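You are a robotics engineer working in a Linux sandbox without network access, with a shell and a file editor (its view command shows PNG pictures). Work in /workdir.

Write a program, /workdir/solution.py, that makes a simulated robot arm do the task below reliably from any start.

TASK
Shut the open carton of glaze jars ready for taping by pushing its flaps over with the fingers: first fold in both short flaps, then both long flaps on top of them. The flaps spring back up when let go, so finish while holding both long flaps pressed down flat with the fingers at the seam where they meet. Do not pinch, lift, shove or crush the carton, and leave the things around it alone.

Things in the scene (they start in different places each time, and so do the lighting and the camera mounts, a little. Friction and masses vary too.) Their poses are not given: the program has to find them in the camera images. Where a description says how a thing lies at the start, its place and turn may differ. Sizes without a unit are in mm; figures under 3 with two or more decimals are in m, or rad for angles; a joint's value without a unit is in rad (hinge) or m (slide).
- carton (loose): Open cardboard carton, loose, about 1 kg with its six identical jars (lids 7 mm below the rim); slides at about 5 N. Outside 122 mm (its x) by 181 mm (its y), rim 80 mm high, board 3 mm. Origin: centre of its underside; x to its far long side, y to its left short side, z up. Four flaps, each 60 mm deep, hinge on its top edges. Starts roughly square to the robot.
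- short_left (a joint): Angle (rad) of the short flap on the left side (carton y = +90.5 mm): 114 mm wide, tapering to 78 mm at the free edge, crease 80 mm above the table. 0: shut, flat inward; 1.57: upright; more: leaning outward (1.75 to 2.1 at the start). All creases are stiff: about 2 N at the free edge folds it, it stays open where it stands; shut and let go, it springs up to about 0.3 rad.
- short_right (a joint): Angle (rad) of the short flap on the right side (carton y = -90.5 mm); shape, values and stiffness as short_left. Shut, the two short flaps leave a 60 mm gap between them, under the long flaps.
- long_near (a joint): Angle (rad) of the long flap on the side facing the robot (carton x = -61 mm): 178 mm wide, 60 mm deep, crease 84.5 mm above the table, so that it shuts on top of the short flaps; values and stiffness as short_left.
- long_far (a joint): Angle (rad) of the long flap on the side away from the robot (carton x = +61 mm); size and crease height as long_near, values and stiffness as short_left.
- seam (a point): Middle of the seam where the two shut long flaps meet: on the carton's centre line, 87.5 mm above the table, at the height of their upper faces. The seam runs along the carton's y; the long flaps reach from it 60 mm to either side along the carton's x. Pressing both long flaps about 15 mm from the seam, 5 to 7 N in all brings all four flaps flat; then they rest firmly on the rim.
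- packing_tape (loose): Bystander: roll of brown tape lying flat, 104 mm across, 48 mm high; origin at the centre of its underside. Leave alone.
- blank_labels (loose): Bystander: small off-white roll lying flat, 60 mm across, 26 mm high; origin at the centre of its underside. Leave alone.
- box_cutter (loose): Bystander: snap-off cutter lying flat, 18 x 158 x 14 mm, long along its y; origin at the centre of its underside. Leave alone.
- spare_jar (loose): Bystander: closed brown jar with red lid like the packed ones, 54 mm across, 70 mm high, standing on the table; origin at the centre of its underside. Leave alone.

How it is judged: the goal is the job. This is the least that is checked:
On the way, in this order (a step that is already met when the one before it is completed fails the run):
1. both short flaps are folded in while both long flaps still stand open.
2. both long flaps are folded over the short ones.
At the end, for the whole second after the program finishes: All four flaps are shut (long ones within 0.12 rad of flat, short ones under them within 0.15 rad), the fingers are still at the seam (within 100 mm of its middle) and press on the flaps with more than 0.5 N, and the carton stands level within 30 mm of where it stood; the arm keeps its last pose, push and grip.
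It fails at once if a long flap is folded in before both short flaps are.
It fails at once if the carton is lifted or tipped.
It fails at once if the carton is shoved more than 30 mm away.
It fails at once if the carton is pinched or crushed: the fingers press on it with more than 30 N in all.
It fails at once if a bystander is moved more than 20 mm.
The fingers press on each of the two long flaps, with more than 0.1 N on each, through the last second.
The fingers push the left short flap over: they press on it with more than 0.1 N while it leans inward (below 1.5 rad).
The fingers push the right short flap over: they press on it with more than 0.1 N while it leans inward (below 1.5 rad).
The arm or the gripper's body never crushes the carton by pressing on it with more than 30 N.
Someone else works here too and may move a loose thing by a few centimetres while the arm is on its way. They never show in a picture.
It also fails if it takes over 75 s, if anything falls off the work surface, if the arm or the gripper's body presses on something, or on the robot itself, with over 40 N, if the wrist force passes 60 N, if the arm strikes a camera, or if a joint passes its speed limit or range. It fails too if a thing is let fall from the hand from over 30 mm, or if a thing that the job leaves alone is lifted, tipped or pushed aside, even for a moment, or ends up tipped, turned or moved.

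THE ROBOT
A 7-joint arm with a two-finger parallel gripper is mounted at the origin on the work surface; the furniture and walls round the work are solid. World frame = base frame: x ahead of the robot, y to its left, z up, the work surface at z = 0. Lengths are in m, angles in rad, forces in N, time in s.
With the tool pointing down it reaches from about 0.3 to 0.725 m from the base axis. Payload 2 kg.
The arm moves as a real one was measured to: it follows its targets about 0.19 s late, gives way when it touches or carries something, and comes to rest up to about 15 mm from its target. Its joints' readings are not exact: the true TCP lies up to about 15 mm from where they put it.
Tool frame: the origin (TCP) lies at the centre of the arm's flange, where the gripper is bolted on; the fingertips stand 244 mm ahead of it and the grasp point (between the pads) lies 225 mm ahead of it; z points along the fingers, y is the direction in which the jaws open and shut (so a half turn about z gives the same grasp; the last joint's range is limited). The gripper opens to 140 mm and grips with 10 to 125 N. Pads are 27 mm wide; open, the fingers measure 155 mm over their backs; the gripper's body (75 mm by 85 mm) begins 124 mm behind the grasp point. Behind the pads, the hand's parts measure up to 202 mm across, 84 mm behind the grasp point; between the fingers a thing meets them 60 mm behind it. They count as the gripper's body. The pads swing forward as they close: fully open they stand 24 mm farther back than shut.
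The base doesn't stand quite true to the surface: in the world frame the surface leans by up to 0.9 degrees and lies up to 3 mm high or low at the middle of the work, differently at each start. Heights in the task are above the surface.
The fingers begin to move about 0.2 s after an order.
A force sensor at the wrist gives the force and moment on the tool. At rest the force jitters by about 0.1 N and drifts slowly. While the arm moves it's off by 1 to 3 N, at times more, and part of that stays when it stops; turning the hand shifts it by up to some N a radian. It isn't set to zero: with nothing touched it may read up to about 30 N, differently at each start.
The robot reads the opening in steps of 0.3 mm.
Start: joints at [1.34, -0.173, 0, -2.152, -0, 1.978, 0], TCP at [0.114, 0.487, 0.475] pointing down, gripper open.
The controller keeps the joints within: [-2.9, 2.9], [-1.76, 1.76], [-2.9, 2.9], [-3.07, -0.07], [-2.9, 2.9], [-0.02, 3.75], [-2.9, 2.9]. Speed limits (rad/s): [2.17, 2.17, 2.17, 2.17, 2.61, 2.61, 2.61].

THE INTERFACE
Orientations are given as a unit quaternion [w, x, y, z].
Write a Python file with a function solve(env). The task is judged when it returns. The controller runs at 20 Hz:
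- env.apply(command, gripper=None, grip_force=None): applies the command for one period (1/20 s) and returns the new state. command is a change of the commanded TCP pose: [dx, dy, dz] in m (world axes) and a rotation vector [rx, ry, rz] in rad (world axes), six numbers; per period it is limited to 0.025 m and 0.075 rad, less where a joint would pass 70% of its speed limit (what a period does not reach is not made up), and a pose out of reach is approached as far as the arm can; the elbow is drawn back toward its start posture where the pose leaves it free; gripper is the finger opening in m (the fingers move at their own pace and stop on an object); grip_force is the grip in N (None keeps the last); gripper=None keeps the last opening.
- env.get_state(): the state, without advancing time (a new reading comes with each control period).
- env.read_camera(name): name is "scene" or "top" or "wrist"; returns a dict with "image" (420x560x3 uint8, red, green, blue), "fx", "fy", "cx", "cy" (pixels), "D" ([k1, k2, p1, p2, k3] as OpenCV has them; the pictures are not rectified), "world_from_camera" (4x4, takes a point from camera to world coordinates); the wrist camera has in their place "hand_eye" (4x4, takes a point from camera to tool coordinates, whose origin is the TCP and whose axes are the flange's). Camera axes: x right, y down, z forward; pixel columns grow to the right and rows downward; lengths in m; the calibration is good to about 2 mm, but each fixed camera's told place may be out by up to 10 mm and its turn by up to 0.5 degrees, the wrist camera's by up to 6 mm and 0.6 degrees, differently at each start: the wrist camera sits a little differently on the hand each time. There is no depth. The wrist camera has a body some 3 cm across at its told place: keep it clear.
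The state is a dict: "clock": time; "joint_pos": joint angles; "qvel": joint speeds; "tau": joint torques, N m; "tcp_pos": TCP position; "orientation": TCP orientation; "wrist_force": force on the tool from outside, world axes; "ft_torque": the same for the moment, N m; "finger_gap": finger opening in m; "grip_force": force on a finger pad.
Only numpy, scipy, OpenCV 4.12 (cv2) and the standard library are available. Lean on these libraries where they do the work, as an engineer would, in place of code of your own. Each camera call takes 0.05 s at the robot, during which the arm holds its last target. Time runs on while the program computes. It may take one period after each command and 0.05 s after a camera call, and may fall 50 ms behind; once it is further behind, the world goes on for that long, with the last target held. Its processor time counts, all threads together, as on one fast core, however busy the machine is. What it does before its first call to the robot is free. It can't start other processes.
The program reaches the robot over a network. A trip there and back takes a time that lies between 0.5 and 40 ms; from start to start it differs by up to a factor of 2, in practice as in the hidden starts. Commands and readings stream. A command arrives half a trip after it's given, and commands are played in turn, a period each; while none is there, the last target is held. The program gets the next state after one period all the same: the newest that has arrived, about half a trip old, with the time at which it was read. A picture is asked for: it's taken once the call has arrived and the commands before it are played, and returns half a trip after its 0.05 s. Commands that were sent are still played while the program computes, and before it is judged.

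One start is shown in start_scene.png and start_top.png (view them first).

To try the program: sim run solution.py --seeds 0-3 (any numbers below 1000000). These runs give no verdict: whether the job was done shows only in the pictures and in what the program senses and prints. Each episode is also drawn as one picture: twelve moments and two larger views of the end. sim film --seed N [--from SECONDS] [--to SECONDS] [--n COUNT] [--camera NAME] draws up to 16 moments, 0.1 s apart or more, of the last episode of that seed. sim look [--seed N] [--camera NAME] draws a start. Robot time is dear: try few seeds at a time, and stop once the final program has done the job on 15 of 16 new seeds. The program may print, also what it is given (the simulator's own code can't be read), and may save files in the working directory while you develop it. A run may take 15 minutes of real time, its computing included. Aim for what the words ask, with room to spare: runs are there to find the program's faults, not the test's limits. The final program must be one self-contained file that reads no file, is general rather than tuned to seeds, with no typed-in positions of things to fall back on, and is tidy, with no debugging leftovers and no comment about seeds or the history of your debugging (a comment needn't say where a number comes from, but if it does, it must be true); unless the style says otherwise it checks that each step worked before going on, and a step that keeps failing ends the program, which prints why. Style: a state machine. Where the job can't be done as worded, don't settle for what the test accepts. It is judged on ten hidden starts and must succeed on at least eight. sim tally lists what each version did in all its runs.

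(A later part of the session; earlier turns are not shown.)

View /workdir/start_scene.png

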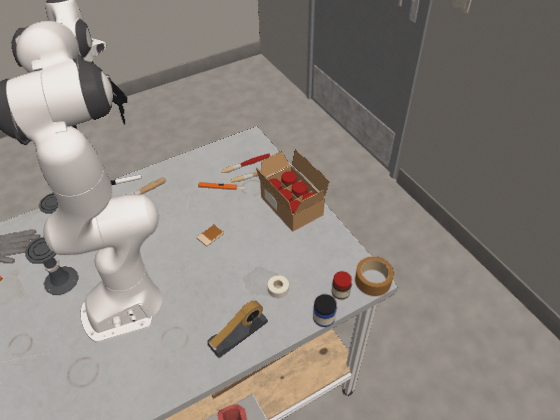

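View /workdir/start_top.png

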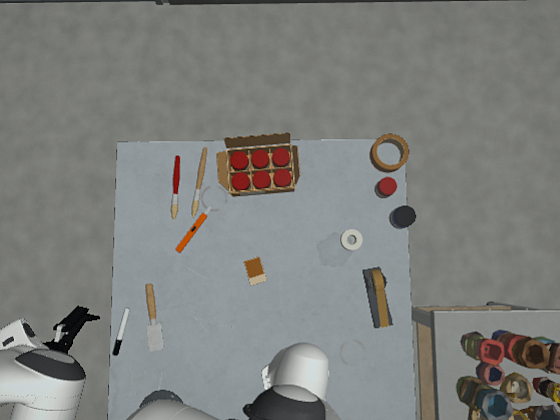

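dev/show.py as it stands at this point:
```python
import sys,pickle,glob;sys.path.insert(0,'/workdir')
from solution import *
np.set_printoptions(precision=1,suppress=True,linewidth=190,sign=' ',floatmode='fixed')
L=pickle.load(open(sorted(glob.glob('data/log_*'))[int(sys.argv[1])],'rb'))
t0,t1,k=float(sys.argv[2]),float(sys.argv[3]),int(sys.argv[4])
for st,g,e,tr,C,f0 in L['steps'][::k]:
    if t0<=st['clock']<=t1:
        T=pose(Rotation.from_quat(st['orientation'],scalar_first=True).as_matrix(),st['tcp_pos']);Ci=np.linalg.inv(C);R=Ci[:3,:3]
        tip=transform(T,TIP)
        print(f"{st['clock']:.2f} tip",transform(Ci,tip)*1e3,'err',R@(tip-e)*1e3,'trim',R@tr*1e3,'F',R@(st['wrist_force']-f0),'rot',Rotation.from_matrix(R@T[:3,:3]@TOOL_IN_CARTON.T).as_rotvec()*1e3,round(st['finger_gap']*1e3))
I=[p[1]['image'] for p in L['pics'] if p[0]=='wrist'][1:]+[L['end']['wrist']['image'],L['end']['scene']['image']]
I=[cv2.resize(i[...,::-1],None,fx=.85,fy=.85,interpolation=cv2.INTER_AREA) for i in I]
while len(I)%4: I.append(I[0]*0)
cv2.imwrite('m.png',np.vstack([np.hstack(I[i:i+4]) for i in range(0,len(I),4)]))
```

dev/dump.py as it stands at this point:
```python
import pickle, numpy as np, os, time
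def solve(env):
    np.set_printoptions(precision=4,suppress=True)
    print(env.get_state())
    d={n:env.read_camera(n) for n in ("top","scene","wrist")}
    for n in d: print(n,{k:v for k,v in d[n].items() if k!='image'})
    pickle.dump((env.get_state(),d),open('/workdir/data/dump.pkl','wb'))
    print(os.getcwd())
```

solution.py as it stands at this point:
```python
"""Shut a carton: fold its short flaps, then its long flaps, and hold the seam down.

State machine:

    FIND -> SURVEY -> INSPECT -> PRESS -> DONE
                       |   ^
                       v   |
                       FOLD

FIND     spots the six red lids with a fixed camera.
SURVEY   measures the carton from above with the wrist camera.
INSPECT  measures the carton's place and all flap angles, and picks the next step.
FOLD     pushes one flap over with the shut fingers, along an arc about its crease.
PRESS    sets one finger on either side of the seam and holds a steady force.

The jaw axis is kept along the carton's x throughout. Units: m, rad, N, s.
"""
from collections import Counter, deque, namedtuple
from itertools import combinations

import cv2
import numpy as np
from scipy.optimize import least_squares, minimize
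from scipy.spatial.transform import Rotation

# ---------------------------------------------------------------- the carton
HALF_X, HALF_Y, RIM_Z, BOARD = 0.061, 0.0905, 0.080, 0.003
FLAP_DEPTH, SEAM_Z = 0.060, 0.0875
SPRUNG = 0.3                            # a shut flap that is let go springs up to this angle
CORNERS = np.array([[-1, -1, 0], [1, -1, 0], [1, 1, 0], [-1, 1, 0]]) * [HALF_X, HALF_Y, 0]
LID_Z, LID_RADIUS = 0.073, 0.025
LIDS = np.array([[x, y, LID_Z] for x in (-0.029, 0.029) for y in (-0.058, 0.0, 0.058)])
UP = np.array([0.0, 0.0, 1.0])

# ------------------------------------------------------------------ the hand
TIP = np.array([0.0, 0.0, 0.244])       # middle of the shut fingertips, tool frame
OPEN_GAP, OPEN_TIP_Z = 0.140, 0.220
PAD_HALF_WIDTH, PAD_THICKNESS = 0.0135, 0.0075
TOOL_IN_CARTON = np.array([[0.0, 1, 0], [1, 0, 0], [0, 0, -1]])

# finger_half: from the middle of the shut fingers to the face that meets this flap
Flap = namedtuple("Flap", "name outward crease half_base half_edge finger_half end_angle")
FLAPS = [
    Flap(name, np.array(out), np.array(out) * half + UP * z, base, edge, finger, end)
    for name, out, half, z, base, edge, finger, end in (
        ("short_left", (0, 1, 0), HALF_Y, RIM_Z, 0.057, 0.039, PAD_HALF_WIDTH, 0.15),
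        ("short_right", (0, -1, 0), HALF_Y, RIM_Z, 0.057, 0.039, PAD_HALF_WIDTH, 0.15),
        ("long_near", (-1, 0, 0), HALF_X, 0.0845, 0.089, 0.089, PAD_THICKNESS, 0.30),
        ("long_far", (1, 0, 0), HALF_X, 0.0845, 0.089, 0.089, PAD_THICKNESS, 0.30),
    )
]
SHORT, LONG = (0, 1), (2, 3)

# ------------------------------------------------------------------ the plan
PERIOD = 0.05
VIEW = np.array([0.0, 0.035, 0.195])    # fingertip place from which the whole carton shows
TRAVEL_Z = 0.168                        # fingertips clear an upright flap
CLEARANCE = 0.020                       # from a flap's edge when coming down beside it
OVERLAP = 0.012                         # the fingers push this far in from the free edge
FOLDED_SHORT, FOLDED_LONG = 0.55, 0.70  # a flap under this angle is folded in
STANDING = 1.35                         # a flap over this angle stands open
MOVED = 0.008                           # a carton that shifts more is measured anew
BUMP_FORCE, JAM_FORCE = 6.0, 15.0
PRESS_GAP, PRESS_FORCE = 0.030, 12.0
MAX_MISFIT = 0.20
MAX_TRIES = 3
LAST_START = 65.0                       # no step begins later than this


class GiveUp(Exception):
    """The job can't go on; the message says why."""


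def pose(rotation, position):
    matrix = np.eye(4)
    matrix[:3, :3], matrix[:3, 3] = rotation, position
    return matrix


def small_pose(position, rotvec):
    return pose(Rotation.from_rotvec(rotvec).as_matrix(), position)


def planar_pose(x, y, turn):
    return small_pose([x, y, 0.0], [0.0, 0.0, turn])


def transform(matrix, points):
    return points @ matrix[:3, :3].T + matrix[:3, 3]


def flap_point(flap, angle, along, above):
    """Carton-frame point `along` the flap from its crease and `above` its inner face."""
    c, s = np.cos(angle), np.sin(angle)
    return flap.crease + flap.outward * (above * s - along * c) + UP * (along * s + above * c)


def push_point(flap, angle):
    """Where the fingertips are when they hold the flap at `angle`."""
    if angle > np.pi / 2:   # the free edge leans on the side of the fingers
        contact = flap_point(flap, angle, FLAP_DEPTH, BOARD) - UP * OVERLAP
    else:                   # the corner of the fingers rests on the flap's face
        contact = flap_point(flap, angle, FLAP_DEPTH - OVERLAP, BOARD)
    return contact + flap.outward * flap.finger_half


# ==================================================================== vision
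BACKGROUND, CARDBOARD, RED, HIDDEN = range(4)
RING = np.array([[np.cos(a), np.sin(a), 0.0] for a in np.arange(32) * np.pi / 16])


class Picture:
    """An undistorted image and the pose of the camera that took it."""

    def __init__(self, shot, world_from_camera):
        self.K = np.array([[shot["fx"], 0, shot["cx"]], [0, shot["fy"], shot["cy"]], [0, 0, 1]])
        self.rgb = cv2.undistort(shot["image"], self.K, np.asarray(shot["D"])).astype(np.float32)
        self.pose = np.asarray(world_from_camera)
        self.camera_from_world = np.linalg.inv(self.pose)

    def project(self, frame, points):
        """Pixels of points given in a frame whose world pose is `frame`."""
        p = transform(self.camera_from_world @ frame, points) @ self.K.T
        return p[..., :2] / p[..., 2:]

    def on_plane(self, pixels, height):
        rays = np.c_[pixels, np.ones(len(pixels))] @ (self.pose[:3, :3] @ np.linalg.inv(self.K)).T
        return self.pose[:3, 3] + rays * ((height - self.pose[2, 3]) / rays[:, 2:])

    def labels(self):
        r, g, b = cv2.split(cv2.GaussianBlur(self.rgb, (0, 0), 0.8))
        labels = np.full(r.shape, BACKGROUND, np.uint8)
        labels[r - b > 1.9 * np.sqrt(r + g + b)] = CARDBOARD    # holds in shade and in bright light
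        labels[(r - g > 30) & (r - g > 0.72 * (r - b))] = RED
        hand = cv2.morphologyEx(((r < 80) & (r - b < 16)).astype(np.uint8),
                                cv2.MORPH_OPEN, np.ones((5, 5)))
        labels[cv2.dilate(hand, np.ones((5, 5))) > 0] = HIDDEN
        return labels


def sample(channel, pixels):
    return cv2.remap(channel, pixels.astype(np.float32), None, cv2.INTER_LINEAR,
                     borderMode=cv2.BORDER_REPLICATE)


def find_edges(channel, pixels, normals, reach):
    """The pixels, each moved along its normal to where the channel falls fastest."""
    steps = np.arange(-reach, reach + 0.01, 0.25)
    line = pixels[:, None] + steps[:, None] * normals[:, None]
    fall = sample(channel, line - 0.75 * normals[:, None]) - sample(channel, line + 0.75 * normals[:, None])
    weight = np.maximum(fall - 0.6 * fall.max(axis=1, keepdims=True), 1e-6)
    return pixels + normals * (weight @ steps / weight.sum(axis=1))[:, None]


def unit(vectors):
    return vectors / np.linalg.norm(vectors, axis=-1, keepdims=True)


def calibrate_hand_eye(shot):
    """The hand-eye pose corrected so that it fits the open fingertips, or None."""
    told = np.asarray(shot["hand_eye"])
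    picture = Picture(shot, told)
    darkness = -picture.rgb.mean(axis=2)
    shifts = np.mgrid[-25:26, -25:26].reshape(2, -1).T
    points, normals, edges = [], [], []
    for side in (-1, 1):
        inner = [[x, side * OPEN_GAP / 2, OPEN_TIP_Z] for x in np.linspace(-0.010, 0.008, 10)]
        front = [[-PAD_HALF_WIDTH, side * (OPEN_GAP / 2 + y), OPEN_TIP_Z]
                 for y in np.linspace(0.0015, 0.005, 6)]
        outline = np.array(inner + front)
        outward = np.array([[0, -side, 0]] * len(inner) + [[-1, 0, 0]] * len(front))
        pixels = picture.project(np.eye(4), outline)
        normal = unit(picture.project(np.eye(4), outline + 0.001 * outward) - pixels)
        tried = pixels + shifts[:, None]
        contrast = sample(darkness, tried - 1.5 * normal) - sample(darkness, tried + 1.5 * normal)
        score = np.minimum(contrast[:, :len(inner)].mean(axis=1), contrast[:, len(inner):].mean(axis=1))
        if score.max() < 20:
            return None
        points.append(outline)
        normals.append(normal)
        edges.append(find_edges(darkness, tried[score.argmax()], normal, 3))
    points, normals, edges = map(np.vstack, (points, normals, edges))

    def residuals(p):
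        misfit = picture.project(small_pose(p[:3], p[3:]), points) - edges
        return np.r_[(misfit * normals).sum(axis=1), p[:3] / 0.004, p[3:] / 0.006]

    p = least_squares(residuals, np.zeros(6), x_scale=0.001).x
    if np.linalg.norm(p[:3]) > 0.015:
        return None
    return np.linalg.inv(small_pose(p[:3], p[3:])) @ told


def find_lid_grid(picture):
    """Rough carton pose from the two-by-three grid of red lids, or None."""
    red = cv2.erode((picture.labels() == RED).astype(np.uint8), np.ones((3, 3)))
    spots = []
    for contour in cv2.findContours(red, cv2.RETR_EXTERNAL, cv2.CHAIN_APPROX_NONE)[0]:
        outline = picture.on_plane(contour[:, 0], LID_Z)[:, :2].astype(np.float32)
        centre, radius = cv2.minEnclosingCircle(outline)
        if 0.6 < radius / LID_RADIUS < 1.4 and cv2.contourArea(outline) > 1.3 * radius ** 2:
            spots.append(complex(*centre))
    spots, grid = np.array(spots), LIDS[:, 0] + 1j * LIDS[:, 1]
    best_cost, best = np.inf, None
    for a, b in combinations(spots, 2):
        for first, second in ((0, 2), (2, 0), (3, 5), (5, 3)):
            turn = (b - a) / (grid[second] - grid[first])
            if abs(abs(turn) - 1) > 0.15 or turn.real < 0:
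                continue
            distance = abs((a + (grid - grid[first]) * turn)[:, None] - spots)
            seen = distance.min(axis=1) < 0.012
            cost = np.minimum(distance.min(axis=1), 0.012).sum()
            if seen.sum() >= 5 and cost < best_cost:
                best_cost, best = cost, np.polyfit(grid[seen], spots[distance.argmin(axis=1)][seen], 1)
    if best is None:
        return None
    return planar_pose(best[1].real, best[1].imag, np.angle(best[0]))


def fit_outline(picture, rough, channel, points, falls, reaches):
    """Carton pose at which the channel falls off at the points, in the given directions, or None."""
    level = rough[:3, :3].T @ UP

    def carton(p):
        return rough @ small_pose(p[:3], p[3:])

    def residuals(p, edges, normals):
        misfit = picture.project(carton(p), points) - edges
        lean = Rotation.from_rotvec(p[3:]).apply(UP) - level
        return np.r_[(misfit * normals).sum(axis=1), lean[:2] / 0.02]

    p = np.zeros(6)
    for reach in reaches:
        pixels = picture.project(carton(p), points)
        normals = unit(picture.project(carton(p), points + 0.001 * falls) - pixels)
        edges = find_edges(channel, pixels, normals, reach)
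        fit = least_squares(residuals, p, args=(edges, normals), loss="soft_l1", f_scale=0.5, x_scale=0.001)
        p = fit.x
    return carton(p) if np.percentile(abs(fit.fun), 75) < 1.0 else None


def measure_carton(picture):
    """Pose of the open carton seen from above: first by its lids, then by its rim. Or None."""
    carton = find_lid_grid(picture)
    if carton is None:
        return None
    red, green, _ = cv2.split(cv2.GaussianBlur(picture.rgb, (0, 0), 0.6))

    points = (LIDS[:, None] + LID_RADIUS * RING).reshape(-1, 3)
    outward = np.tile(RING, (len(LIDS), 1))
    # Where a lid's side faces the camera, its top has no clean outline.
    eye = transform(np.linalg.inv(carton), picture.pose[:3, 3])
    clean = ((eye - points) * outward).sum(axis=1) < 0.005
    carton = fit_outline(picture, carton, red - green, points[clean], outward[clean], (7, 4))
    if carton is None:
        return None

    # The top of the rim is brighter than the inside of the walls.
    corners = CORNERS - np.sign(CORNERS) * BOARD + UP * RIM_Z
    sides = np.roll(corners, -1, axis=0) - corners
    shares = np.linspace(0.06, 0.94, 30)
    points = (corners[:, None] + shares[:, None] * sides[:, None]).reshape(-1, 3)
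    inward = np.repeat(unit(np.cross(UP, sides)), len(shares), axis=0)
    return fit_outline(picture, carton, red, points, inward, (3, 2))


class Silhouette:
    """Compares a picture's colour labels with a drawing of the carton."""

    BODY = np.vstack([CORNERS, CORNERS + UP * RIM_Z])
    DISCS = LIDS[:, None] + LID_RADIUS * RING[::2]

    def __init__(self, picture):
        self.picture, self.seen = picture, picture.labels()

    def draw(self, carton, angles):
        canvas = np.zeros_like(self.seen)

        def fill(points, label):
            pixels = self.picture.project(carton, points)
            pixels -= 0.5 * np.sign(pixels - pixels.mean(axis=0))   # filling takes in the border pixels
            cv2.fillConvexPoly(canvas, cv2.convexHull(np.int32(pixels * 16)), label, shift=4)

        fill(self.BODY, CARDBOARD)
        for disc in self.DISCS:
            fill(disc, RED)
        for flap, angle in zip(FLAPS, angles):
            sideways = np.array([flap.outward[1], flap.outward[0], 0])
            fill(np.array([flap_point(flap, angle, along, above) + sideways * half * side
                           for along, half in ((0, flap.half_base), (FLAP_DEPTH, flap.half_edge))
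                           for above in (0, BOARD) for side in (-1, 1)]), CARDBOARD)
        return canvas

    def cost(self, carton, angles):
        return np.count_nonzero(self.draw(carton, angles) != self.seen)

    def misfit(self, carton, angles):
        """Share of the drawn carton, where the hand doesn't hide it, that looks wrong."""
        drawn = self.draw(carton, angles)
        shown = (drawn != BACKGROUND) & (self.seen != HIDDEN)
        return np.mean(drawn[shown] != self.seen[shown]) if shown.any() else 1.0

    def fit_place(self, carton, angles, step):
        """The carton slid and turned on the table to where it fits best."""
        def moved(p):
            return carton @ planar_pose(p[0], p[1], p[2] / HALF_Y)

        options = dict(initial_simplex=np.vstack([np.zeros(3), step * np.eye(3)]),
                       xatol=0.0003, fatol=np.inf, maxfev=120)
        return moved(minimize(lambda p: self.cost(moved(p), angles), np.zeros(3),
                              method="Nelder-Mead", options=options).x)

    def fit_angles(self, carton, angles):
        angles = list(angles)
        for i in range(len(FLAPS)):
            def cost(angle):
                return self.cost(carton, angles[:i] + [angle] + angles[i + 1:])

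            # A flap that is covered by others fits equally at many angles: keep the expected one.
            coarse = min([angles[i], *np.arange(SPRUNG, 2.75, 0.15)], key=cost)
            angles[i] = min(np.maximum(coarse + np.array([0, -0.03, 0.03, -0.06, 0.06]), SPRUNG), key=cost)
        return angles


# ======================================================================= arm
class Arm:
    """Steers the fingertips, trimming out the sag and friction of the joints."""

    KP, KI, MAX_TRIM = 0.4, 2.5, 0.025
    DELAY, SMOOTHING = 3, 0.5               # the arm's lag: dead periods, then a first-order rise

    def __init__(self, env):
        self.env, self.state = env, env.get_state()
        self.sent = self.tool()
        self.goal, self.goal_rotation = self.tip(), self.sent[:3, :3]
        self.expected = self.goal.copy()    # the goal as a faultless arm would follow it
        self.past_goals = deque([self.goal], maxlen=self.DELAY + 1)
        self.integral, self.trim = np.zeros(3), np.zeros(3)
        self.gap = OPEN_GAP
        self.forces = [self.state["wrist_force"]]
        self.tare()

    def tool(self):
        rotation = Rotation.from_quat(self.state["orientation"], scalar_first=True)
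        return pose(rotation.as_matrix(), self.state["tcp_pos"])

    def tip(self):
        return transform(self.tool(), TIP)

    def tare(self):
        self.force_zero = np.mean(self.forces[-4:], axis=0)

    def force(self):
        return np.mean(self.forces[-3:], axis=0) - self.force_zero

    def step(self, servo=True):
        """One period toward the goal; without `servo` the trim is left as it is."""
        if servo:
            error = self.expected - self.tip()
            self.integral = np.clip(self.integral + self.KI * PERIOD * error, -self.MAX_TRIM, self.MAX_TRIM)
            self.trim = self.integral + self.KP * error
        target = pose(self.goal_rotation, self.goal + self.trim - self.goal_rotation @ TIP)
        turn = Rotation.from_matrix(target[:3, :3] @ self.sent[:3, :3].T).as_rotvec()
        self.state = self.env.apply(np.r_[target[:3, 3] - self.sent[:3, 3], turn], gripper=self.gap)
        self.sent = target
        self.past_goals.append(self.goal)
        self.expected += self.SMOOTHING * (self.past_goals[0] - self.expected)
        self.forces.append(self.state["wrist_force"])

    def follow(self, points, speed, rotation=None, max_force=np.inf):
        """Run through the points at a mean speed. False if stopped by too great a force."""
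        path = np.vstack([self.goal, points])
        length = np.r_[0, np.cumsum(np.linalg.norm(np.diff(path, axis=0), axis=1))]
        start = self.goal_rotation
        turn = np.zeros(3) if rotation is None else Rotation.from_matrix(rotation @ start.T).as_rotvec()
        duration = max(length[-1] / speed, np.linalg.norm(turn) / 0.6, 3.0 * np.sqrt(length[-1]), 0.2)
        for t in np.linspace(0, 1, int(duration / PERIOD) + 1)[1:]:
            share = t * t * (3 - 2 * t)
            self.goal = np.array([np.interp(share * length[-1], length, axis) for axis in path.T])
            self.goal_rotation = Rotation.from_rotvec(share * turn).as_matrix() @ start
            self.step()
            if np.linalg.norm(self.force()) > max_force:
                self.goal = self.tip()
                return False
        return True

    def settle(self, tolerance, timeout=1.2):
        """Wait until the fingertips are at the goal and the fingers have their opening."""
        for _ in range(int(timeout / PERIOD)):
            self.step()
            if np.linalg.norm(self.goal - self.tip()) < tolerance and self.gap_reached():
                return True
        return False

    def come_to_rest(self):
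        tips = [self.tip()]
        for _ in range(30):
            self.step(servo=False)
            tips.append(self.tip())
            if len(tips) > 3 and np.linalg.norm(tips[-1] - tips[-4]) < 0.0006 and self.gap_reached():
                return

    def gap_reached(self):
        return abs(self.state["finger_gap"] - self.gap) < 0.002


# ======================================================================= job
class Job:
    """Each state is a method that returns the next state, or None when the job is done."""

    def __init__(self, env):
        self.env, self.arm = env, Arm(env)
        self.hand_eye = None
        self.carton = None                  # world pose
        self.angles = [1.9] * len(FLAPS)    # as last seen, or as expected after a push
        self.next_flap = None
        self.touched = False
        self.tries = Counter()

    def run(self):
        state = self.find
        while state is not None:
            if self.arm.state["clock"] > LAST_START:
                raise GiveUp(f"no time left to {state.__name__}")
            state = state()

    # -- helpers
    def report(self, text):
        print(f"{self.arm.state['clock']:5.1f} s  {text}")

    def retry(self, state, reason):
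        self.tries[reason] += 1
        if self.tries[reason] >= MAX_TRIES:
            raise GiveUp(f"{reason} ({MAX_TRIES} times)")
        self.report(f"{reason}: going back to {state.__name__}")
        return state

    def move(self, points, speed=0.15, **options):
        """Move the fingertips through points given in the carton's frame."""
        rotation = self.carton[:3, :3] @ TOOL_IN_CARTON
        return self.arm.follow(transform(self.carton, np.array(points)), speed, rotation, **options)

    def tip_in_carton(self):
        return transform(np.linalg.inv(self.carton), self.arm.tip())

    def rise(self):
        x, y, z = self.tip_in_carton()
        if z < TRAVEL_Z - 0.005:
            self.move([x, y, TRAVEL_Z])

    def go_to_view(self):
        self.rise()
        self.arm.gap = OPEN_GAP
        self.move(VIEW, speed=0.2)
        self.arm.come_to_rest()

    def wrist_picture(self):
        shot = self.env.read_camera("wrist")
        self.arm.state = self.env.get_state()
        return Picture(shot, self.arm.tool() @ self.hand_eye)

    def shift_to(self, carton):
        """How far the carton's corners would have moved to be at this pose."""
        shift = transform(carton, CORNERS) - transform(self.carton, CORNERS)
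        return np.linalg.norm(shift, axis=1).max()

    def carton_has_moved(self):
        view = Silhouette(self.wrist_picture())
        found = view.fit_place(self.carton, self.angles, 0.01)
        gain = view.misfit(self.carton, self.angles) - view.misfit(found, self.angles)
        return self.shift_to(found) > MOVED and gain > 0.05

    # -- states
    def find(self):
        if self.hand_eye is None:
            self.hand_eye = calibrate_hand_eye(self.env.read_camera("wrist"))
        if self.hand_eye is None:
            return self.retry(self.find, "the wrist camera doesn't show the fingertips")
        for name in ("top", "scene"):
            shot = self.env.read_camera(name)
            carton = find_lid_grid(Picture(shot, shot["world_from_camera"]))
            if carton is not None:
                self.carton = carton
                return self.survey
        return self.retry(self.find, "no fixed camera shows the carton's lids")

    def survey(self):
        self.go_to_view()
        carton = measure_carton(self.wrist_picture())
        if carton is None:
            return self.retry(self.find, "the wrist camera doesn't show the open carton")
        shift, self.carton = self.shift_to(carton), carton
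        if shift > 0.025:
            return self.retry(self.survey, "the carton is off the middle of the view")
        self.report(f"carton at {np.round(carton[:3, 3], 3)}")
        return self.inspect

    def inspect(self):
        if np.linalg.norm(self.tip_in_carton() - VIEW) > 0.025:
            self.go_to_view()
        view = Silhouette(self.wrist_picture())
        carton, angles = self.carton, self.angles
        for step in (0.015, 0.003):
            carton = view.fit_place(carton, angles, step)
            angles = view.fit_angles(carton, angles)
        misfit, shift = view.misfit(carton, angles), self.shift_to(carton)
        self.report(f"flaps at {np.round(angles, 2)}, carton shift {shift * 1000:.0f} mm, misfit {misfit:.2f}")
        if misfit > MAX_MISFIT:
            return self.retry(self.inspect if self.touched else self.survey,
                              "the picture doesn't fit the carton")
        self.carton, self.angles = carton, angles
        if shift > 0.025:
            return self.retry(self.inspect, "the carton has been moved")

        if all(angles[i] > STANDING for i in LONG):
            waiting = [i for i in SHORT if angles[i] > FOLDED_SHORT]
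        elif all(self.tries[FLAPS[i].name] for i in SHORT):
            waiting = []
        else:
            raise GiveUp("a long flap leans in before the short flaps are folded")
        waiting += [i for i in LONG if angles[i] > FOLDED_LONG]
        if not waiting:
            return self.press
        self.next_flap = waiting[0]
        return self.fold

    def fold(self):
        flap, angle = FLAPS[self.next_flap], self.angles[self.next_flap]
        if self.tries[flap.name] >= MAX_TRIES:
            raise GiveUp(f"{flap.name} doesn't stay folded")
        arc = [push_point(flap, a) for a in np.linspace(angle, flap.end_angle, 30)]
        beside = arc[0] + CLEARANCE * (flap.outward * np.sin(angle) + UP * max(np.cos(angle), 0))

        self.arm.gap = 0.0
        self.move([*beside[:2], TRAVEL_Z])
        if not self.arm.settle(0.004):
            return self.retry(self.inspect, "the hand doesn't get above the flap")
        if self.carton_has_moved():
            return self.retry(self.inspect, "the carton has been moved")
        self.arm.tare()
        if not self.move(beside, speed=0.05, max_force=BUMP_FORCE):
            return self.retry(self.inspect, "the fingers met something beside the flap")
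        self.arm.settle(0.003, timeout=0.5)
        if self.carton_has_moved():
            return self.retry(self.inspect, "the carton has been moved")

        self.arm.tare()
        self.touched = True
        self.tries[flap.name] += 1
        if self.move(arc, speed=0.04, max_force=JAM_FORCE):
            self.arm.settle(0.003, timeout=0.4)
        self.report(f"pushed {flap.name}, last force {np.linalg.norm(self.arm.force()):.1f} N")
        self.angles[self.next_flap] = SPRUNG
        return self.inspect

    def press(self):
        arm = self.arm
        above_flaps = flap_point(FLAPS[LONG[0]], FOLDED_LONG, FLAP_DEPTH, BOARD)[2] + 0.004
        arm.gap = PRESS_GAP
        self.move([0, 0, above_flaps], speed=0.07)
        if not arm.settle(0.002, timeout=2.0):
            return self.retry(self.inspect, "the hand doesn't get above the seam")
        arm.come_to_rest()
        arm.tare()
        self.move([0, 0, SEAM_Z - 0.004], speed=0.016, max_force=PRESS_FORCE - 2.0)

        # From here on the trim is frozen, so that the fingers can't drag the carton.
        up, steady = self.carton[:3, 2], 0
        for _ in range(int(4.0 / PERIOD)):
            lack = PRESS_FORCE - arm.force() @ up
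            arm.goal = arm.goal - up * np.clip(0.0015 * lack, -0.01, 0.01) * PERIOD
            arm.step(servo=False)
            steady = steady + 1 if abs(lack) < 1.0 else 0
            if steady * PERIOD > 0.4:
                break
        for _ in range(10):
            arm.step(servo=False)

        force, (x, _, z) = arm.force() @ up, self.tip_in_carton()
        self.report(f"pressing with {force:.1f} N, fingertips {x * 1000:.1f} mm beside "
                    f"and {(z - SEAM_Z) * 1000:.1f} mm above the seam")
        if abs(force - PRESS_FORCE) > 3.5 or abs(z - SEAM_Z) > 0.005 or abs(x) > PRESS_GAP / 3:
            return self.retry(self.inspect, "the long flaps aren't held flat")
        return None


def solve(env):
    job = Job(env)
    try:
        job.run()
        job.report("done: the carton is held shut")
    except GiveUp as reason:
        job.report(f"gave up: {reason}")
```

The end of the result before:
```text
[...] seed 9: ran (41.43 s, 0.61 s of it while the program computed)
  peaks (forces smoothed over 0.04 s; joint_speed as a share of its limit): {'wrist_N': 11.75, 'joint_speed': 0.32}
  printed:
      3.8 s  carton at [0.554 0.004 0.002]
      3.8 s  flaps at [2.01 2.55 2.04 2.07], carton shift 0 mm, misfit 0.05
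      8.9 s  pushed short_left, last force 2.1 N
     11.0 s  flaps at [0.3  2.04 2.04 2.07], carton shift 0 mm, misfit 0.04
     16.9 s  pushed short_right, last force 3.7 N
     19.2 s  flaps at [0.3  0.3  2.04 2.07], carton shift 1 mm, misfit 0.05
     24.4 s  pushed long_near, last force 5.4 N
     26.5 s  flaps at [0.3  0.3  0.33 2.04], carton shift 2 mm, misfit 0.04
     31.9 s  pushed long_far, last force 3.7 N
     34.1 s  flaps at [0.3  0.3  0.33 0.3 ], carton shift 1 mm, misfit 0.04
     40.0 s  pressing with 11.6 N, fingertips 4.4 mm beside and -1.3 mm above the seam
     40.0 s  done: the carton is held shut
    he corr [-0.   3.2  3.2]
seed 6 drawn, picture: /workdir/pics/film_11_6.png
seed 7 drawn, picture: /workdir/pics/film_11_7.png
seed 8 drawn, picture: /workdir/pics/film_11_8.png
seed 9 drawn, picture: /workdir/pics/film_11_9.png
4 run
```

```bash
cd /workdir; cat > dev/mv.py <<'E'
import sys,pickle,glob;sys.path.insert(0,'/workdir')
from solution import *
import collections
np.set_printoptions(precision=2,suppress=True,linewidth=190)
rng=np.random.default_rng(0);res=collections.defaultdict(list)
for f in sorted(glob.glob('data/log_*'))[-4:]:
    L=pickle.load(open(f,'rb'))
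    W=[p for p in L['pics'] if p[0]=='wrist' and p[3] is not None][1:]
    for k,(n,r,st,C,a,he) in enumerate(W):
        T=pose(Rotation.from_quat(st['orientation'],scalar_first=True).as_matrix(),st['tcp_pos'])
        P=Picture(r,T@he)
        for t in range(5):
            d=rng.uniform(.015,.05);ph=rng.uniform(0,6.28)
            j=Job.__new__(Job);j.carton=C@planar_pose(d*np.cos(ph),d*np.sin(ph),rng.uniform(-.2,.2));j.angles=list(a);j.wrist_picture=lambda:P
            if st['finger_gap']<.1: res[k,'detect'].append(int(j.carton_has_moved()))
            else:
                j.tip_in_carton=lambda:VIEW;j.report=lambda t:None;j.touched=True;j.tries=Counter(short_left=1,short_right=1)
                try: j.inspect()
                except GiveUp: pass
                res[k,'err'].append(round(j.shift_to(C)*1e3))
for k in res: print(k,res[k])
E
python3 dev/mv.py; python3 dev/show.py -2 33 45 4
```

```text
(0, 'err') [1, 1, 1, 1, 1, 1, 0, 0, 0, 0, 0, 0, 1, 0, 1, 1, 1, 1, 1, 1]
(1, 'detect') [1, 1, 1, 1, 1, 1, 1, 1, 1, 1, 1, 1, 1, 1, 1, 1, 1, 1, 1, 1]
(2, 'detect') [1, 1, 1, 1, 1, 1, 1, 1, 1, 1, 1, 1, 1, 1, 1, 1, 1, 1, 1, 1]
(3, 'err') [1, 1, 1, 0, 1, 0, 0, 0, 0, 0, 1, 1, 1, 1, 1, 0, 0, 0, 0, 0]
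(4, 'detect') [1, 1, 1, 1, 1, 1, 1, 1, 1, 1, 1, 1, 1, 1, 1, 1, 1, 1, 1, 1]
(5, 'detect') [1, 1, 1, 1, 1, 1, 1, 1, 1, 1, 1, 1, 1, 1, 1, 1, 1, 1, 1, 1]
(6, 'err') [1, 1, 0, 0, 1, 0, 1, 1, 1, 0, 1, 1, 1, 1, 0, 0, 0, 1, 1, 1]
(7, 'detect') [1, 1, 1, 1, 1, 1, 1, 1, 1, 1, 1, 1, 1, 1, 1, 1, 1, 1, 1, 1]
(8, 'detect') [1, 1, 1, 1, 1, 1, 1, 1, 1, 1, 1, 1, 1, 1, 1, 1, 1, 1, 1, 1]
(9, 'err') [1, 1, 1, 1, 1, 1, 1, 1, 2, 1, 1, 1, 1, 1, 1, 2, 1, 2, 1, 1]
(10, 'detect') [1, 1, 1, 1, 1, 1, 1, 1, 1, 1, 1, 1, 1, 1, 1, 1, 1, 1, 1, 1]
(11, 'detect') [1, 1, 1, 1, 1, 1, 1, 1, 1, 1, 1, 1, 1, 1, 1, 1, 1, 1, 1, 1]
(12, 'err') [2, 1, 1, 1, 1, 1, 1, 2, 2, 2, 1, 0, 1, 1, 1, 1, 1, 0, 1, 1]
33.14 tip [ -0.1  36.6 199.5] err [-0.3  2.0  4.8] trim [-10.0  -1.1   5.8] F [-0.1  0.2  0.8] rot [  5.9 -13.0  15.2] 140
33.55 tip [ -0.6  36.5 199.4] err [-0.5  1.5  4.4] trim [-8.7 -2.0  1.4] F [-0.1 -0.1  0.4] rot [  5.7 -12.6  12.6] 140
33.75 tip [ -2.7  34.7 196.7] err [-2.6 -0.1  2.0] trim [-7.8 -2.3 -0.2] F [ 0.4 -0.1  0.6] rot [ 4.4 -7.2 10.5] 132
33.95 tip [ -7.9  28.5 187.8] err [-7.8 -2.8 -0.4] trim [-3.2 -1.2 -1.0] F [ 0.1 -0.3  0.2] rot [ 1.3  7.6  1.3] 82
34.15 tip [ -5.3  22.2 171.6] err [-5.2 -1.3 -1.8] trim [ 0.1 -1.7 -2.8] F [-0.1 -1.0  1.4] rot [  3.5   8.1 -10.2] 33
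34.35 tip [ -2.1  12.8 150.3] err [-2.0 -1.0 -5.0] trim [ 0.5 -2.9 -2.4] F [ 0.6 -0.4 -0.9] rot [  4.6  10.7 -13.3] 30
34.55 tip [ -1.5   3.5 134.3] err [-1.5 -1.8 -4.9] trim [ 0.9 -2.7 -0.8] F [ 0.1 -0.2 -0.3] rot [  4.6  14.8 -14.2] 30
34.75 tip [ -1.7   0.4 129.9] err [-1.7 -0.2 -0.7] trim [ 1.6 -2.5 -0.6] F [ 0.0  0.1 -0.2] rot [  4.3  16.5 -13.9] 30
34.95 tip [ -1.3   0.5 129.9] err [-1.3  0.5  0.4] trim [ 1.9 -2.9 -1.3] F [ 0.2 -0.2  0.0] rot [  4.6  15.4 -13.7] 30
35.15 tip [ -1.0   0.6 130.0] err [-1.0  0.6  0.7] trim [ 2.4 -3.2 -1.6] F [-0.0 -0.1  0.1] rot [  4.8  14.6 -13.3] 30
35.35 tip [ -0.4   0.7 129.5] err [-0.4  0.7  1.1] trim [ 2.6 -3.5 -2.5] F [-0.3 -0.1  1.0] rot [  5.1  13.3 -13.1] 30
35.55 tip [   0.0    0.4  126.5] err [ 0.0  0.4  0.2] trim [ 2.5 -3.8 -3.1] F [ 0.5 -0.4  0.9] rot [  5.2  12.9 -13.1] 30
35.75 tip [ -0.1   0.1 122.3] err [-0.1  0.1 -1.0] trim [ 2.5 -3.8 -2.9] F [-0.0 -0.2  0.3] rot [  5.0  13.4 -13.2] 30
35.95 tip [ -0.0   0.0 118.5] err [-0.0  0.0 -1.1] trim [ 2.5 -3.7 -2.7] F [ 0.4 -0.4 -0.2] rot [  5.0  13.4 -13.3] 30
36.15 tip [   0.1    0.0  114.4] err [ 0.1  0.0 -0.9] trim [ 2.4 -3.7 -2.9] F [-0.1 -0.5  0.0] rot [  5.0  13.1 -13.4] 30
36.35 tip [  0.1  -0.1 109.5] err [ 0.1 -0.1 -1.2] trim [ 2.4 -3.7 -3.0] F [ 0.3  0.5  0.7] rot [  5.0  13.0 -13.5] 30
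36.55 tip [  0.5  -0.1 105.7] err [ 0.5 -0.1 -0.2] trim [ 2.2 -3.7 -3.0] F [-0.7 -0.6  3.1] rot [  5.2  12.1 -13.7] 30
36.75 tip [  0.7  -0.1 105.2] err [ 0.7 -0.1  4.2] trim [ 1.8 -3.6 -6.0] F [-1.2 -0.7  6.7] rot [  5.4  11.0 -13.7] 30
36.95 tip [   1.6    0.0  102.7] err [ 1.6  0.0  6.2] trim [  1.1  -3.6 -10.4] F [-1.2 -1.2  8.1] rot [  6.9   4.9 -14.0] 30
37.15 tip [  3.4   0.2  96.3] err [ 3.4  0.2  3.9] trim [ -0.7  -3.7 -13.1] F [ 0.4 -0.9  7.6] rot [  8.5  -2.2 -14.6] 30
37.35 tip [  4.3   0.3  90.1] err [ 4.3  0.3  1.3] trim [ -3.1  -3.9 -13.7] F [ 0.7 -0.6  7.2] rot [  9.4  -6.3 -14.8] 30
37.55 tip [  4.1   0.3  87.3] err [ 4.1  0.3  1.2] trim [ -5.3  -4.1 -14.2] F [ 0.2  0.3  8.8] rot [ 10.1  -9.1 -14.8] 30
37.75 tip [  4.1   0.3  87.1] err [ 4.1  0.3  2.9] trim [ -6.3  -4.1 -14.9] F [-0.6 -0.2 11.5] rot [ 10.1  -9.3 -14.8] 30
37.95 tip [  4.1   0.3  87.2] err [ 1.0  0.1  1.0] trim [ -6.3  -4.1 -14.9] F [-0.5 -0.1 10.7] rot [ 10.1  -9.4 -14.9] 30
38.15 tip [  4.1   0.3  87.2] err [ 0.1  0.0  0.5] trim [ -6.3  -4.1 -14.9] F [-0.4 -0.2 10.7] rot [ 10.1  -9.4 -14.8] 30
38.35 tip [  4.2   0.3  87.2] err [-0.0 -0.0  0.8] trim [ -6.3  -4.1 -14.9] F [-0.3 -0.2 10.7] rot [ 10.1  -9.4 -14.9] 30
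38.55 tip [  4.1   0.3  87.2] err [-0.0 -0.0  1.2] trim [ -6.3  -4.1 -14.9] F [-0.7 -0.2 10.6] rot [ 10.1  -9.4 -14.8] 30
38.75 tip [  4.2   0.3  87.2] err [-0.0 -0.0  1.6] trim [ -6.3  -4.1 -14.9] F [-0.5 -0.0 10.6] rot [ 10.1  -9.4 -14.8] 30
38.95 tip [  4.2   0.3  87.2] err [-0.0 -0.0  2.0] trim [ -6.3  -4.1 -14.9] F [-0.6 -0.3 10.7] rot [ 10.1  -9.4 -14.8] 30
39.15 tip [  4.2   0.3  87.2] err [-0.0 -0.0  2.4] trim [ -6.3  -4.1 -14.9] F [-0.6 -0.0 10.8] rot [ 10.1  -9.4 -14.9] 30
39.35 tip [  4.2   0.3  87.2] err [ 0.0 -0.0  2.8] trim [ -6.3  -4.1 -14.9] F [-0.7 -0.4 10.7] rot [ 10.1  -9.4 -14.9] 30
39.55 tip [  4.2   0.3  87.2] err [ 0.0  0.0  3.2] trim [ -6.3  -4.1 -14.9] F [-0.7 -0.2 10.8] rot [ 10.1  -9.4 -14.8] 30
39.75 tip [  4.2   0.3  87.2] err [ 0.0 -0.0  3.6] trim [ -6.3  -4.1 -14.9] F [-0.7 -0.4 10.6] rot [ 10.1  -9.4 -14.8] 30
39.95 tip [  4.2   0.3  87.2] err [ 0.0  0.0  3.9] trim [ -6.3  -4.1 -14.9] F [-0.8 -0.3 10.8] rot [ 10.2  -9.4 -14.8] 30
40.15 tip [  4.2   0.3  87.2] err [ 0.0  0.0  4.3] trim [ -6.3  -4.1 -14.9] F [-0.8 -0.2 10.9] rot [ 10.2  -9.4 -14.8] 30
40.35 tip [  4.2   0.3  87.2] err [ 0.0  0.0  4.7] trim [ -6.3  -4.1 -14.9] F [-0.9 -0.2 10.8] rot [ 10.2  -9.5 -14.8] 30
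40.55 tip [  4.2   0.3  87.2] err [ 0.0  0.0  5.1] trim [ -6.3  -4.1 -14.9] F [-0.7 -0.4 10.7] rot [ 10.2  -9.5 -14.8] 30
40.75 tip [  4.2   0.3  87.2] err [ 0.0  0.0  5.4] trim [ -6.3  -4.1 -14.9] F [-0.8 -0.2 11.0] rot [ 10.2  -9.5 -14.8] 30
40.95 tip [  4.2   0.3  87.2] err [ 0.0  0.0  5.8] trim [ -6.3  -4.1 -14.9] F [-0.7 -0.3 10.9] rot [ 10.2  -9.5 -14.8] 30
41.15 tip [  4.2   0.3  87.2] err [ 0.0  0.0  6.2] trim [ -6.3  -4.1 -14.9] F [-0.8 -0.3 10.9] rot [ 10.2  -9.5 -14.8] 30
41.35 tip [  4.2   0.3  87.2] err [ 0.0  0.0  6.5] trim [ -6.3  -4.1 -14.9] F [-1.1 -0.1 11.4] rot [ 10.2  -9.5 -14.8] 30
41.55 tip [  4.2   0.3  87.2] err [ 0.0  0.0  6.8] trim [ -6.3  -4.1 -14.9] F [-1.1 -0.3 11.4] rot [ 10.2  -9.5 -14.8] 30
41.75 tip [  4.2   0.3  87.2] err [ 0.0  0.0  7.0] trim [ -6.3  -4.1 -14.9] F [-1.2 -0.2 11.5] rot [ 10.2  -9.5 -14.8] 30
41.95 tip [  4.2   0.3  87.2] err [ 0.0  0.0  7.2] trim [ -6.3  -4.1 -14.9] F [-1.3 -0.4 11.5] rot [ 10.2  -9.5 -14.9] 30
42.15 tip [  4.2   0.3  87.2] err [ 0.0  0.0  7.2] trim [ -6.3  -4.1 -14.9] F [-1.1 -0.4 11.5] rot [ 10.2  -9.5 -14.9] 30
```

```bash
cd /workdir; python3 - <<'E'
s=open('solution.py').read()
def rep(a,b):
    global s
    assert s.count(a)==1,a
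    s=s.replace(a,b)
rep("VIEW = np.array([0.0, 0.035, 0.195]) ","VIEW = np.array([0.0, 0.028, 0.200]) ")
rep("LAST_START = 65.0","LAST_START = 63.0")
rep("abs(lack) < 1.0","abs(lack) < 1.5")
rep("with a fixed camera.","with the top camera.")
rep('''def measure_carton(picture):
    """Pose of the open carton seen from above: first by its lids, then by its rim. Or None."""
    carton = find_lid_grid(picture)
    if carton is None:
        return None
''','''def measure_carton(picture, carton):
    """A rough pose of the open carton refined, first by its lids, then by its rim. Or None."""
''')
a=s.index('        for name in ("top", "scene")');b=s.index('    def inspect')
s=s[:a]+'''        shot = self.env.read_camera("top")
        self.carton = find_lid_grid(Picture(shot, shot["world_from_camera"]))
        if self.carton is None:
            return self.retry(self.find, "the top camera doesn't show the carton's lids")
        return self.survey

    def survey(self):
        self.go_to_view()
        picture = self.wrist_picture()
        rough = find_lid_grid(picture)
        if rough is None:
            return self.retry(self.survey, "the wrist camera doesn't show the carton's lids")
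        shift, self.carton = self.shift_to(rough), rough
        if shift > OFF_CENTRE:
            return self.retry(self.survey, "the carton is off the middle of the view")
        carton = measure_carton(picture, rough)
        if carton is None:
            return self.retry(self.survey, "the carton's rim can't be measured")
        self.carton = carton
        self.report(f"carton at {np.round(carton[:3, 3], 3)}")
        return self.inspect

'''+s[b:]
rep("- VIEW) > 0.025:","- VIEW) > OFF_CENTRE:")
rep('''        if shift > 0.025:
            return self.retry(self.inspect, "the carton has been moved")
''','''        if shift > OFF_CENTRE:
            return self.retry(self.inspect, "the carton is off the middle of the picture")
''')
rep("BUMP_FORCE, JAM","OFF_CENTRE = 0.020                      # a view that is further off is taken again\nBUMP_FORCE, JAM")
a=s.index('        if all(angles[i] > STANDING');b=s.index('        if not waiting:')
s=s[:a]+'''        if not self.shorts_folded:
            if any(angles[i] < STANDING for i in LONG):
                return self.retry(self.inspect, "a long flap leans in before the short flaps are folded")
            self.shorts_folded = all(angles[i] < FOLDED_SHORT for i in SHORT)
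        if self.shorts_folded:
            waiting = [i for i in LONG if angles[i] > FOLDED_LONG]
        else:
            waiting = [i for i in SHORT if angles[i] >= FOLDED_SHORT]
'''+s[b:]
rep("        self.touched = False\n","        self.touched = self.shorts_folded = False\n")
open('solution.py','w').write(s)
E
mkdir -p looks; for s in $(seq 100 139); do for c in top wrist; do p=$(sim look --seed $s --camera $c | awk '{print $2}'); mv $p looks/${c}_$s.png; done; done
cat > dev/lk.py <<'E'
import sys,pickle,glob;sys.path.insert(0,'/workdir')
from solution import *
import solution as S
np.set_printoptions(precision=1,suppress=True,linewidth=190)
s,d=pickle.load(open('data/dump.pkl','rb'));T=[]
for k in range(100,140):
    t=dict(d['top'],image=cv2.imread(f'looks/top_{k}.png')[...,::-1].copy());w=dict(d['wrist'],image=cv2.imread(f'looks/wrist_{k}.png')[...,::-1].copy())
    C=find_lid_grid(Picture(t,t['world_from_camera']));h=calibrate_hand_eye(w)
    print(k,None if C is None else (C[:2,3]*1e3,round(np.degrees(np.arctan2(C[1,0],C[0,0]))),round(np.degrees(np.arctan2(C[1,3],C[0,3])))),None if h is None else (h-w['hand_eye'])[:3,3]*1e3)
    T.append(t['image'][100:290,130:430,::-1])
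cv2.imwrite('m.png',np.vstack([np.hstack(T[i:i+5]) for i in range(0,40,5)]))
ls=S.least_squares
def spy(*a,**k):
    r=ls(*a,**k);print(np.percentile(abs(r.fun),75).round(2),end=' ');return r
S.least_squares=spy
for f in sorted(glob.glob('data/log_*')):
    L=pickle.load(open(f,'rb'));n,r,st,C,a,he=[p for p in L['pics'] if p[0]=='wrist' and p[3] is not None][0]
    P=Picture(r,pose(Rotation.from_quat(st['orientation'],scalar_first=True).as_matrix(),st['tcp_pos'])@he)
    C=measure_carton(P,find_lid_grid(P));print(np.degrees(C[:2,2]))
E
python3 dev/lk.py
```

View /workdir/m.png

```text
100 (array([433.6, 162.2]), -26, 21) [-3.7  0.6  1.9]
101 (array([508. ,   7.5]), 1, 1) [-2.7  1.3  3.6]
102 (array([482.9, -55.6]), -27, -7) [ 2.   0.5 -3.3]
103 (array([537.2, -50.2]), -4, -5) [-2.6  3.3  1.3]
104 (array([499. ,  51.4]), -24, 6) [-2.9 -0.2  2.7]
105 (array([561.2,  66.8]), -3, 7) [0.8 5.4 2.9]
106 (array([480.6,  47.8]), -4, 6) [0.2 1.  3.7]
107 (array([447.1,  67.6]), -1, 9) [ 0.1  1.8 -0.5]
108 (array([517.9,  26.5]), -27, 3) [-3.8  0.2 -1.9]
109 (array([448.6, 120.1]), -11, 15) [1.4 6.3 2.6]
110 (array([465.8, -57.2]), 1, -7) [-3.1  0.8  4.4]
111 (array([ 439.6, -150.4]), -21, -19) [-1.5  1.7  2.2]
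112 (array([448.9, 140.2]), -15, 17) [0.6 3.8 3.1]
113 (array([543.3, -21.2]), -11, -2) [4.4 2.  2.4]
114 (array([524.8, -74.5]), 12, -8) [-1.6  0.7 -1.7]
115 (array([476.6,  63.2]), -4, 8) [ 2.5  0.3 -4.3]
116 (array([461.5, 189.3]), 19, 22) [ 4.6 -1.9  0.9]
117 (array([479.8,  60.6]), 20, 7) [ 2.   1.3 -3.6]
118 (array([481.8, 212.3]), 1, 24) [ 0.  -0.8 -0.2]
119 (array([460. ,  50.1]), -12, 6) [-6.   2.3  4.2]
120 (array([ 441.8, -127.7]), -12, -16) [ 0.9 -1.8  0.1]
121 (array([493.1,  13.9]), -20, 2) [3.1 4.1 4.2]
122 (array([525.3, -47.5]), -21, -5) [-1.7  1.5 -1.9]
123 (array([493.5,   1.7]), -21, 0) [-0.9  0.1  3.8]
124 (array([411.3, 164.1]), 0, 22) [-3.2  1.1 -0.6]
125 (array([507.1, 135. ]), 13, 15) [-0.1  2.5  2.4]
126 (array([496.5,  49.8]), 13, 6) [-0.9 -0.7  1. ]
127 (array([465.6,  10.4]), 16, 1) [-1.5 -1.3 -1.1]
128 (array([506.5,  91.1]), 9, 10) [3.8 3.6 2.1]
129 (array([482.4, -79.8]), -16, -9) [-2.6 -1.5 -0.6]
130 (array([542.7,   3.4]), 17, 0) [-2.6  5.6  0.8]
131 (array([470.5,  85.7]), -15, 10) [ 2.2 -1.2  0.1]
132 (array([521.4, 103. ]), 7, 11) [0.  2.5 3.9]
133 (array([436.5, 103.3]), 18, 13) [3.6 0.7 4. ]
134 (array([437.,  -6.]), 19, -1) [ 2.6 -2.6 -0.9]
135 (array([542. , -13.6]), 15, -1) [-1.5 -1.1 -3.7]
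136 (array([533.3, -19.2]), -1, -2) [ 1.6 -3.7 -0.9]
137 (array([473.3, -17.2]), 0, -2) [5.1 2.8 1.4]
138 (array([480.4,  43.8]), 8, 5) [ 2.  -6.   2.4]
139 (array([458.1,  -7.6]), -18, -1) [-3.1  0.1  3.6]
0.53 0.53 0.12 0.13 [-0.6 -0. ]
0.52 0.52 0.11 0.11 [-1.7  0.5]
0.49 0.51 0.13 0.14 [-0.5  0.5]
0.47 0.47 0.18 0.17 [-1.2 -0.1]
0.51 0.51 0.1 0.1 [-0.6  0.2]
0.51 0.51 0.14 0.14 [-0.8 -0.4]
0.45 0.42 0.07 0.07 [-0.3  1.3]
0.47 0.47 0.08 0.08 [-0.1  0.5]
0.48 0.49 0.1 0.1 [-0.3  0.5]
```

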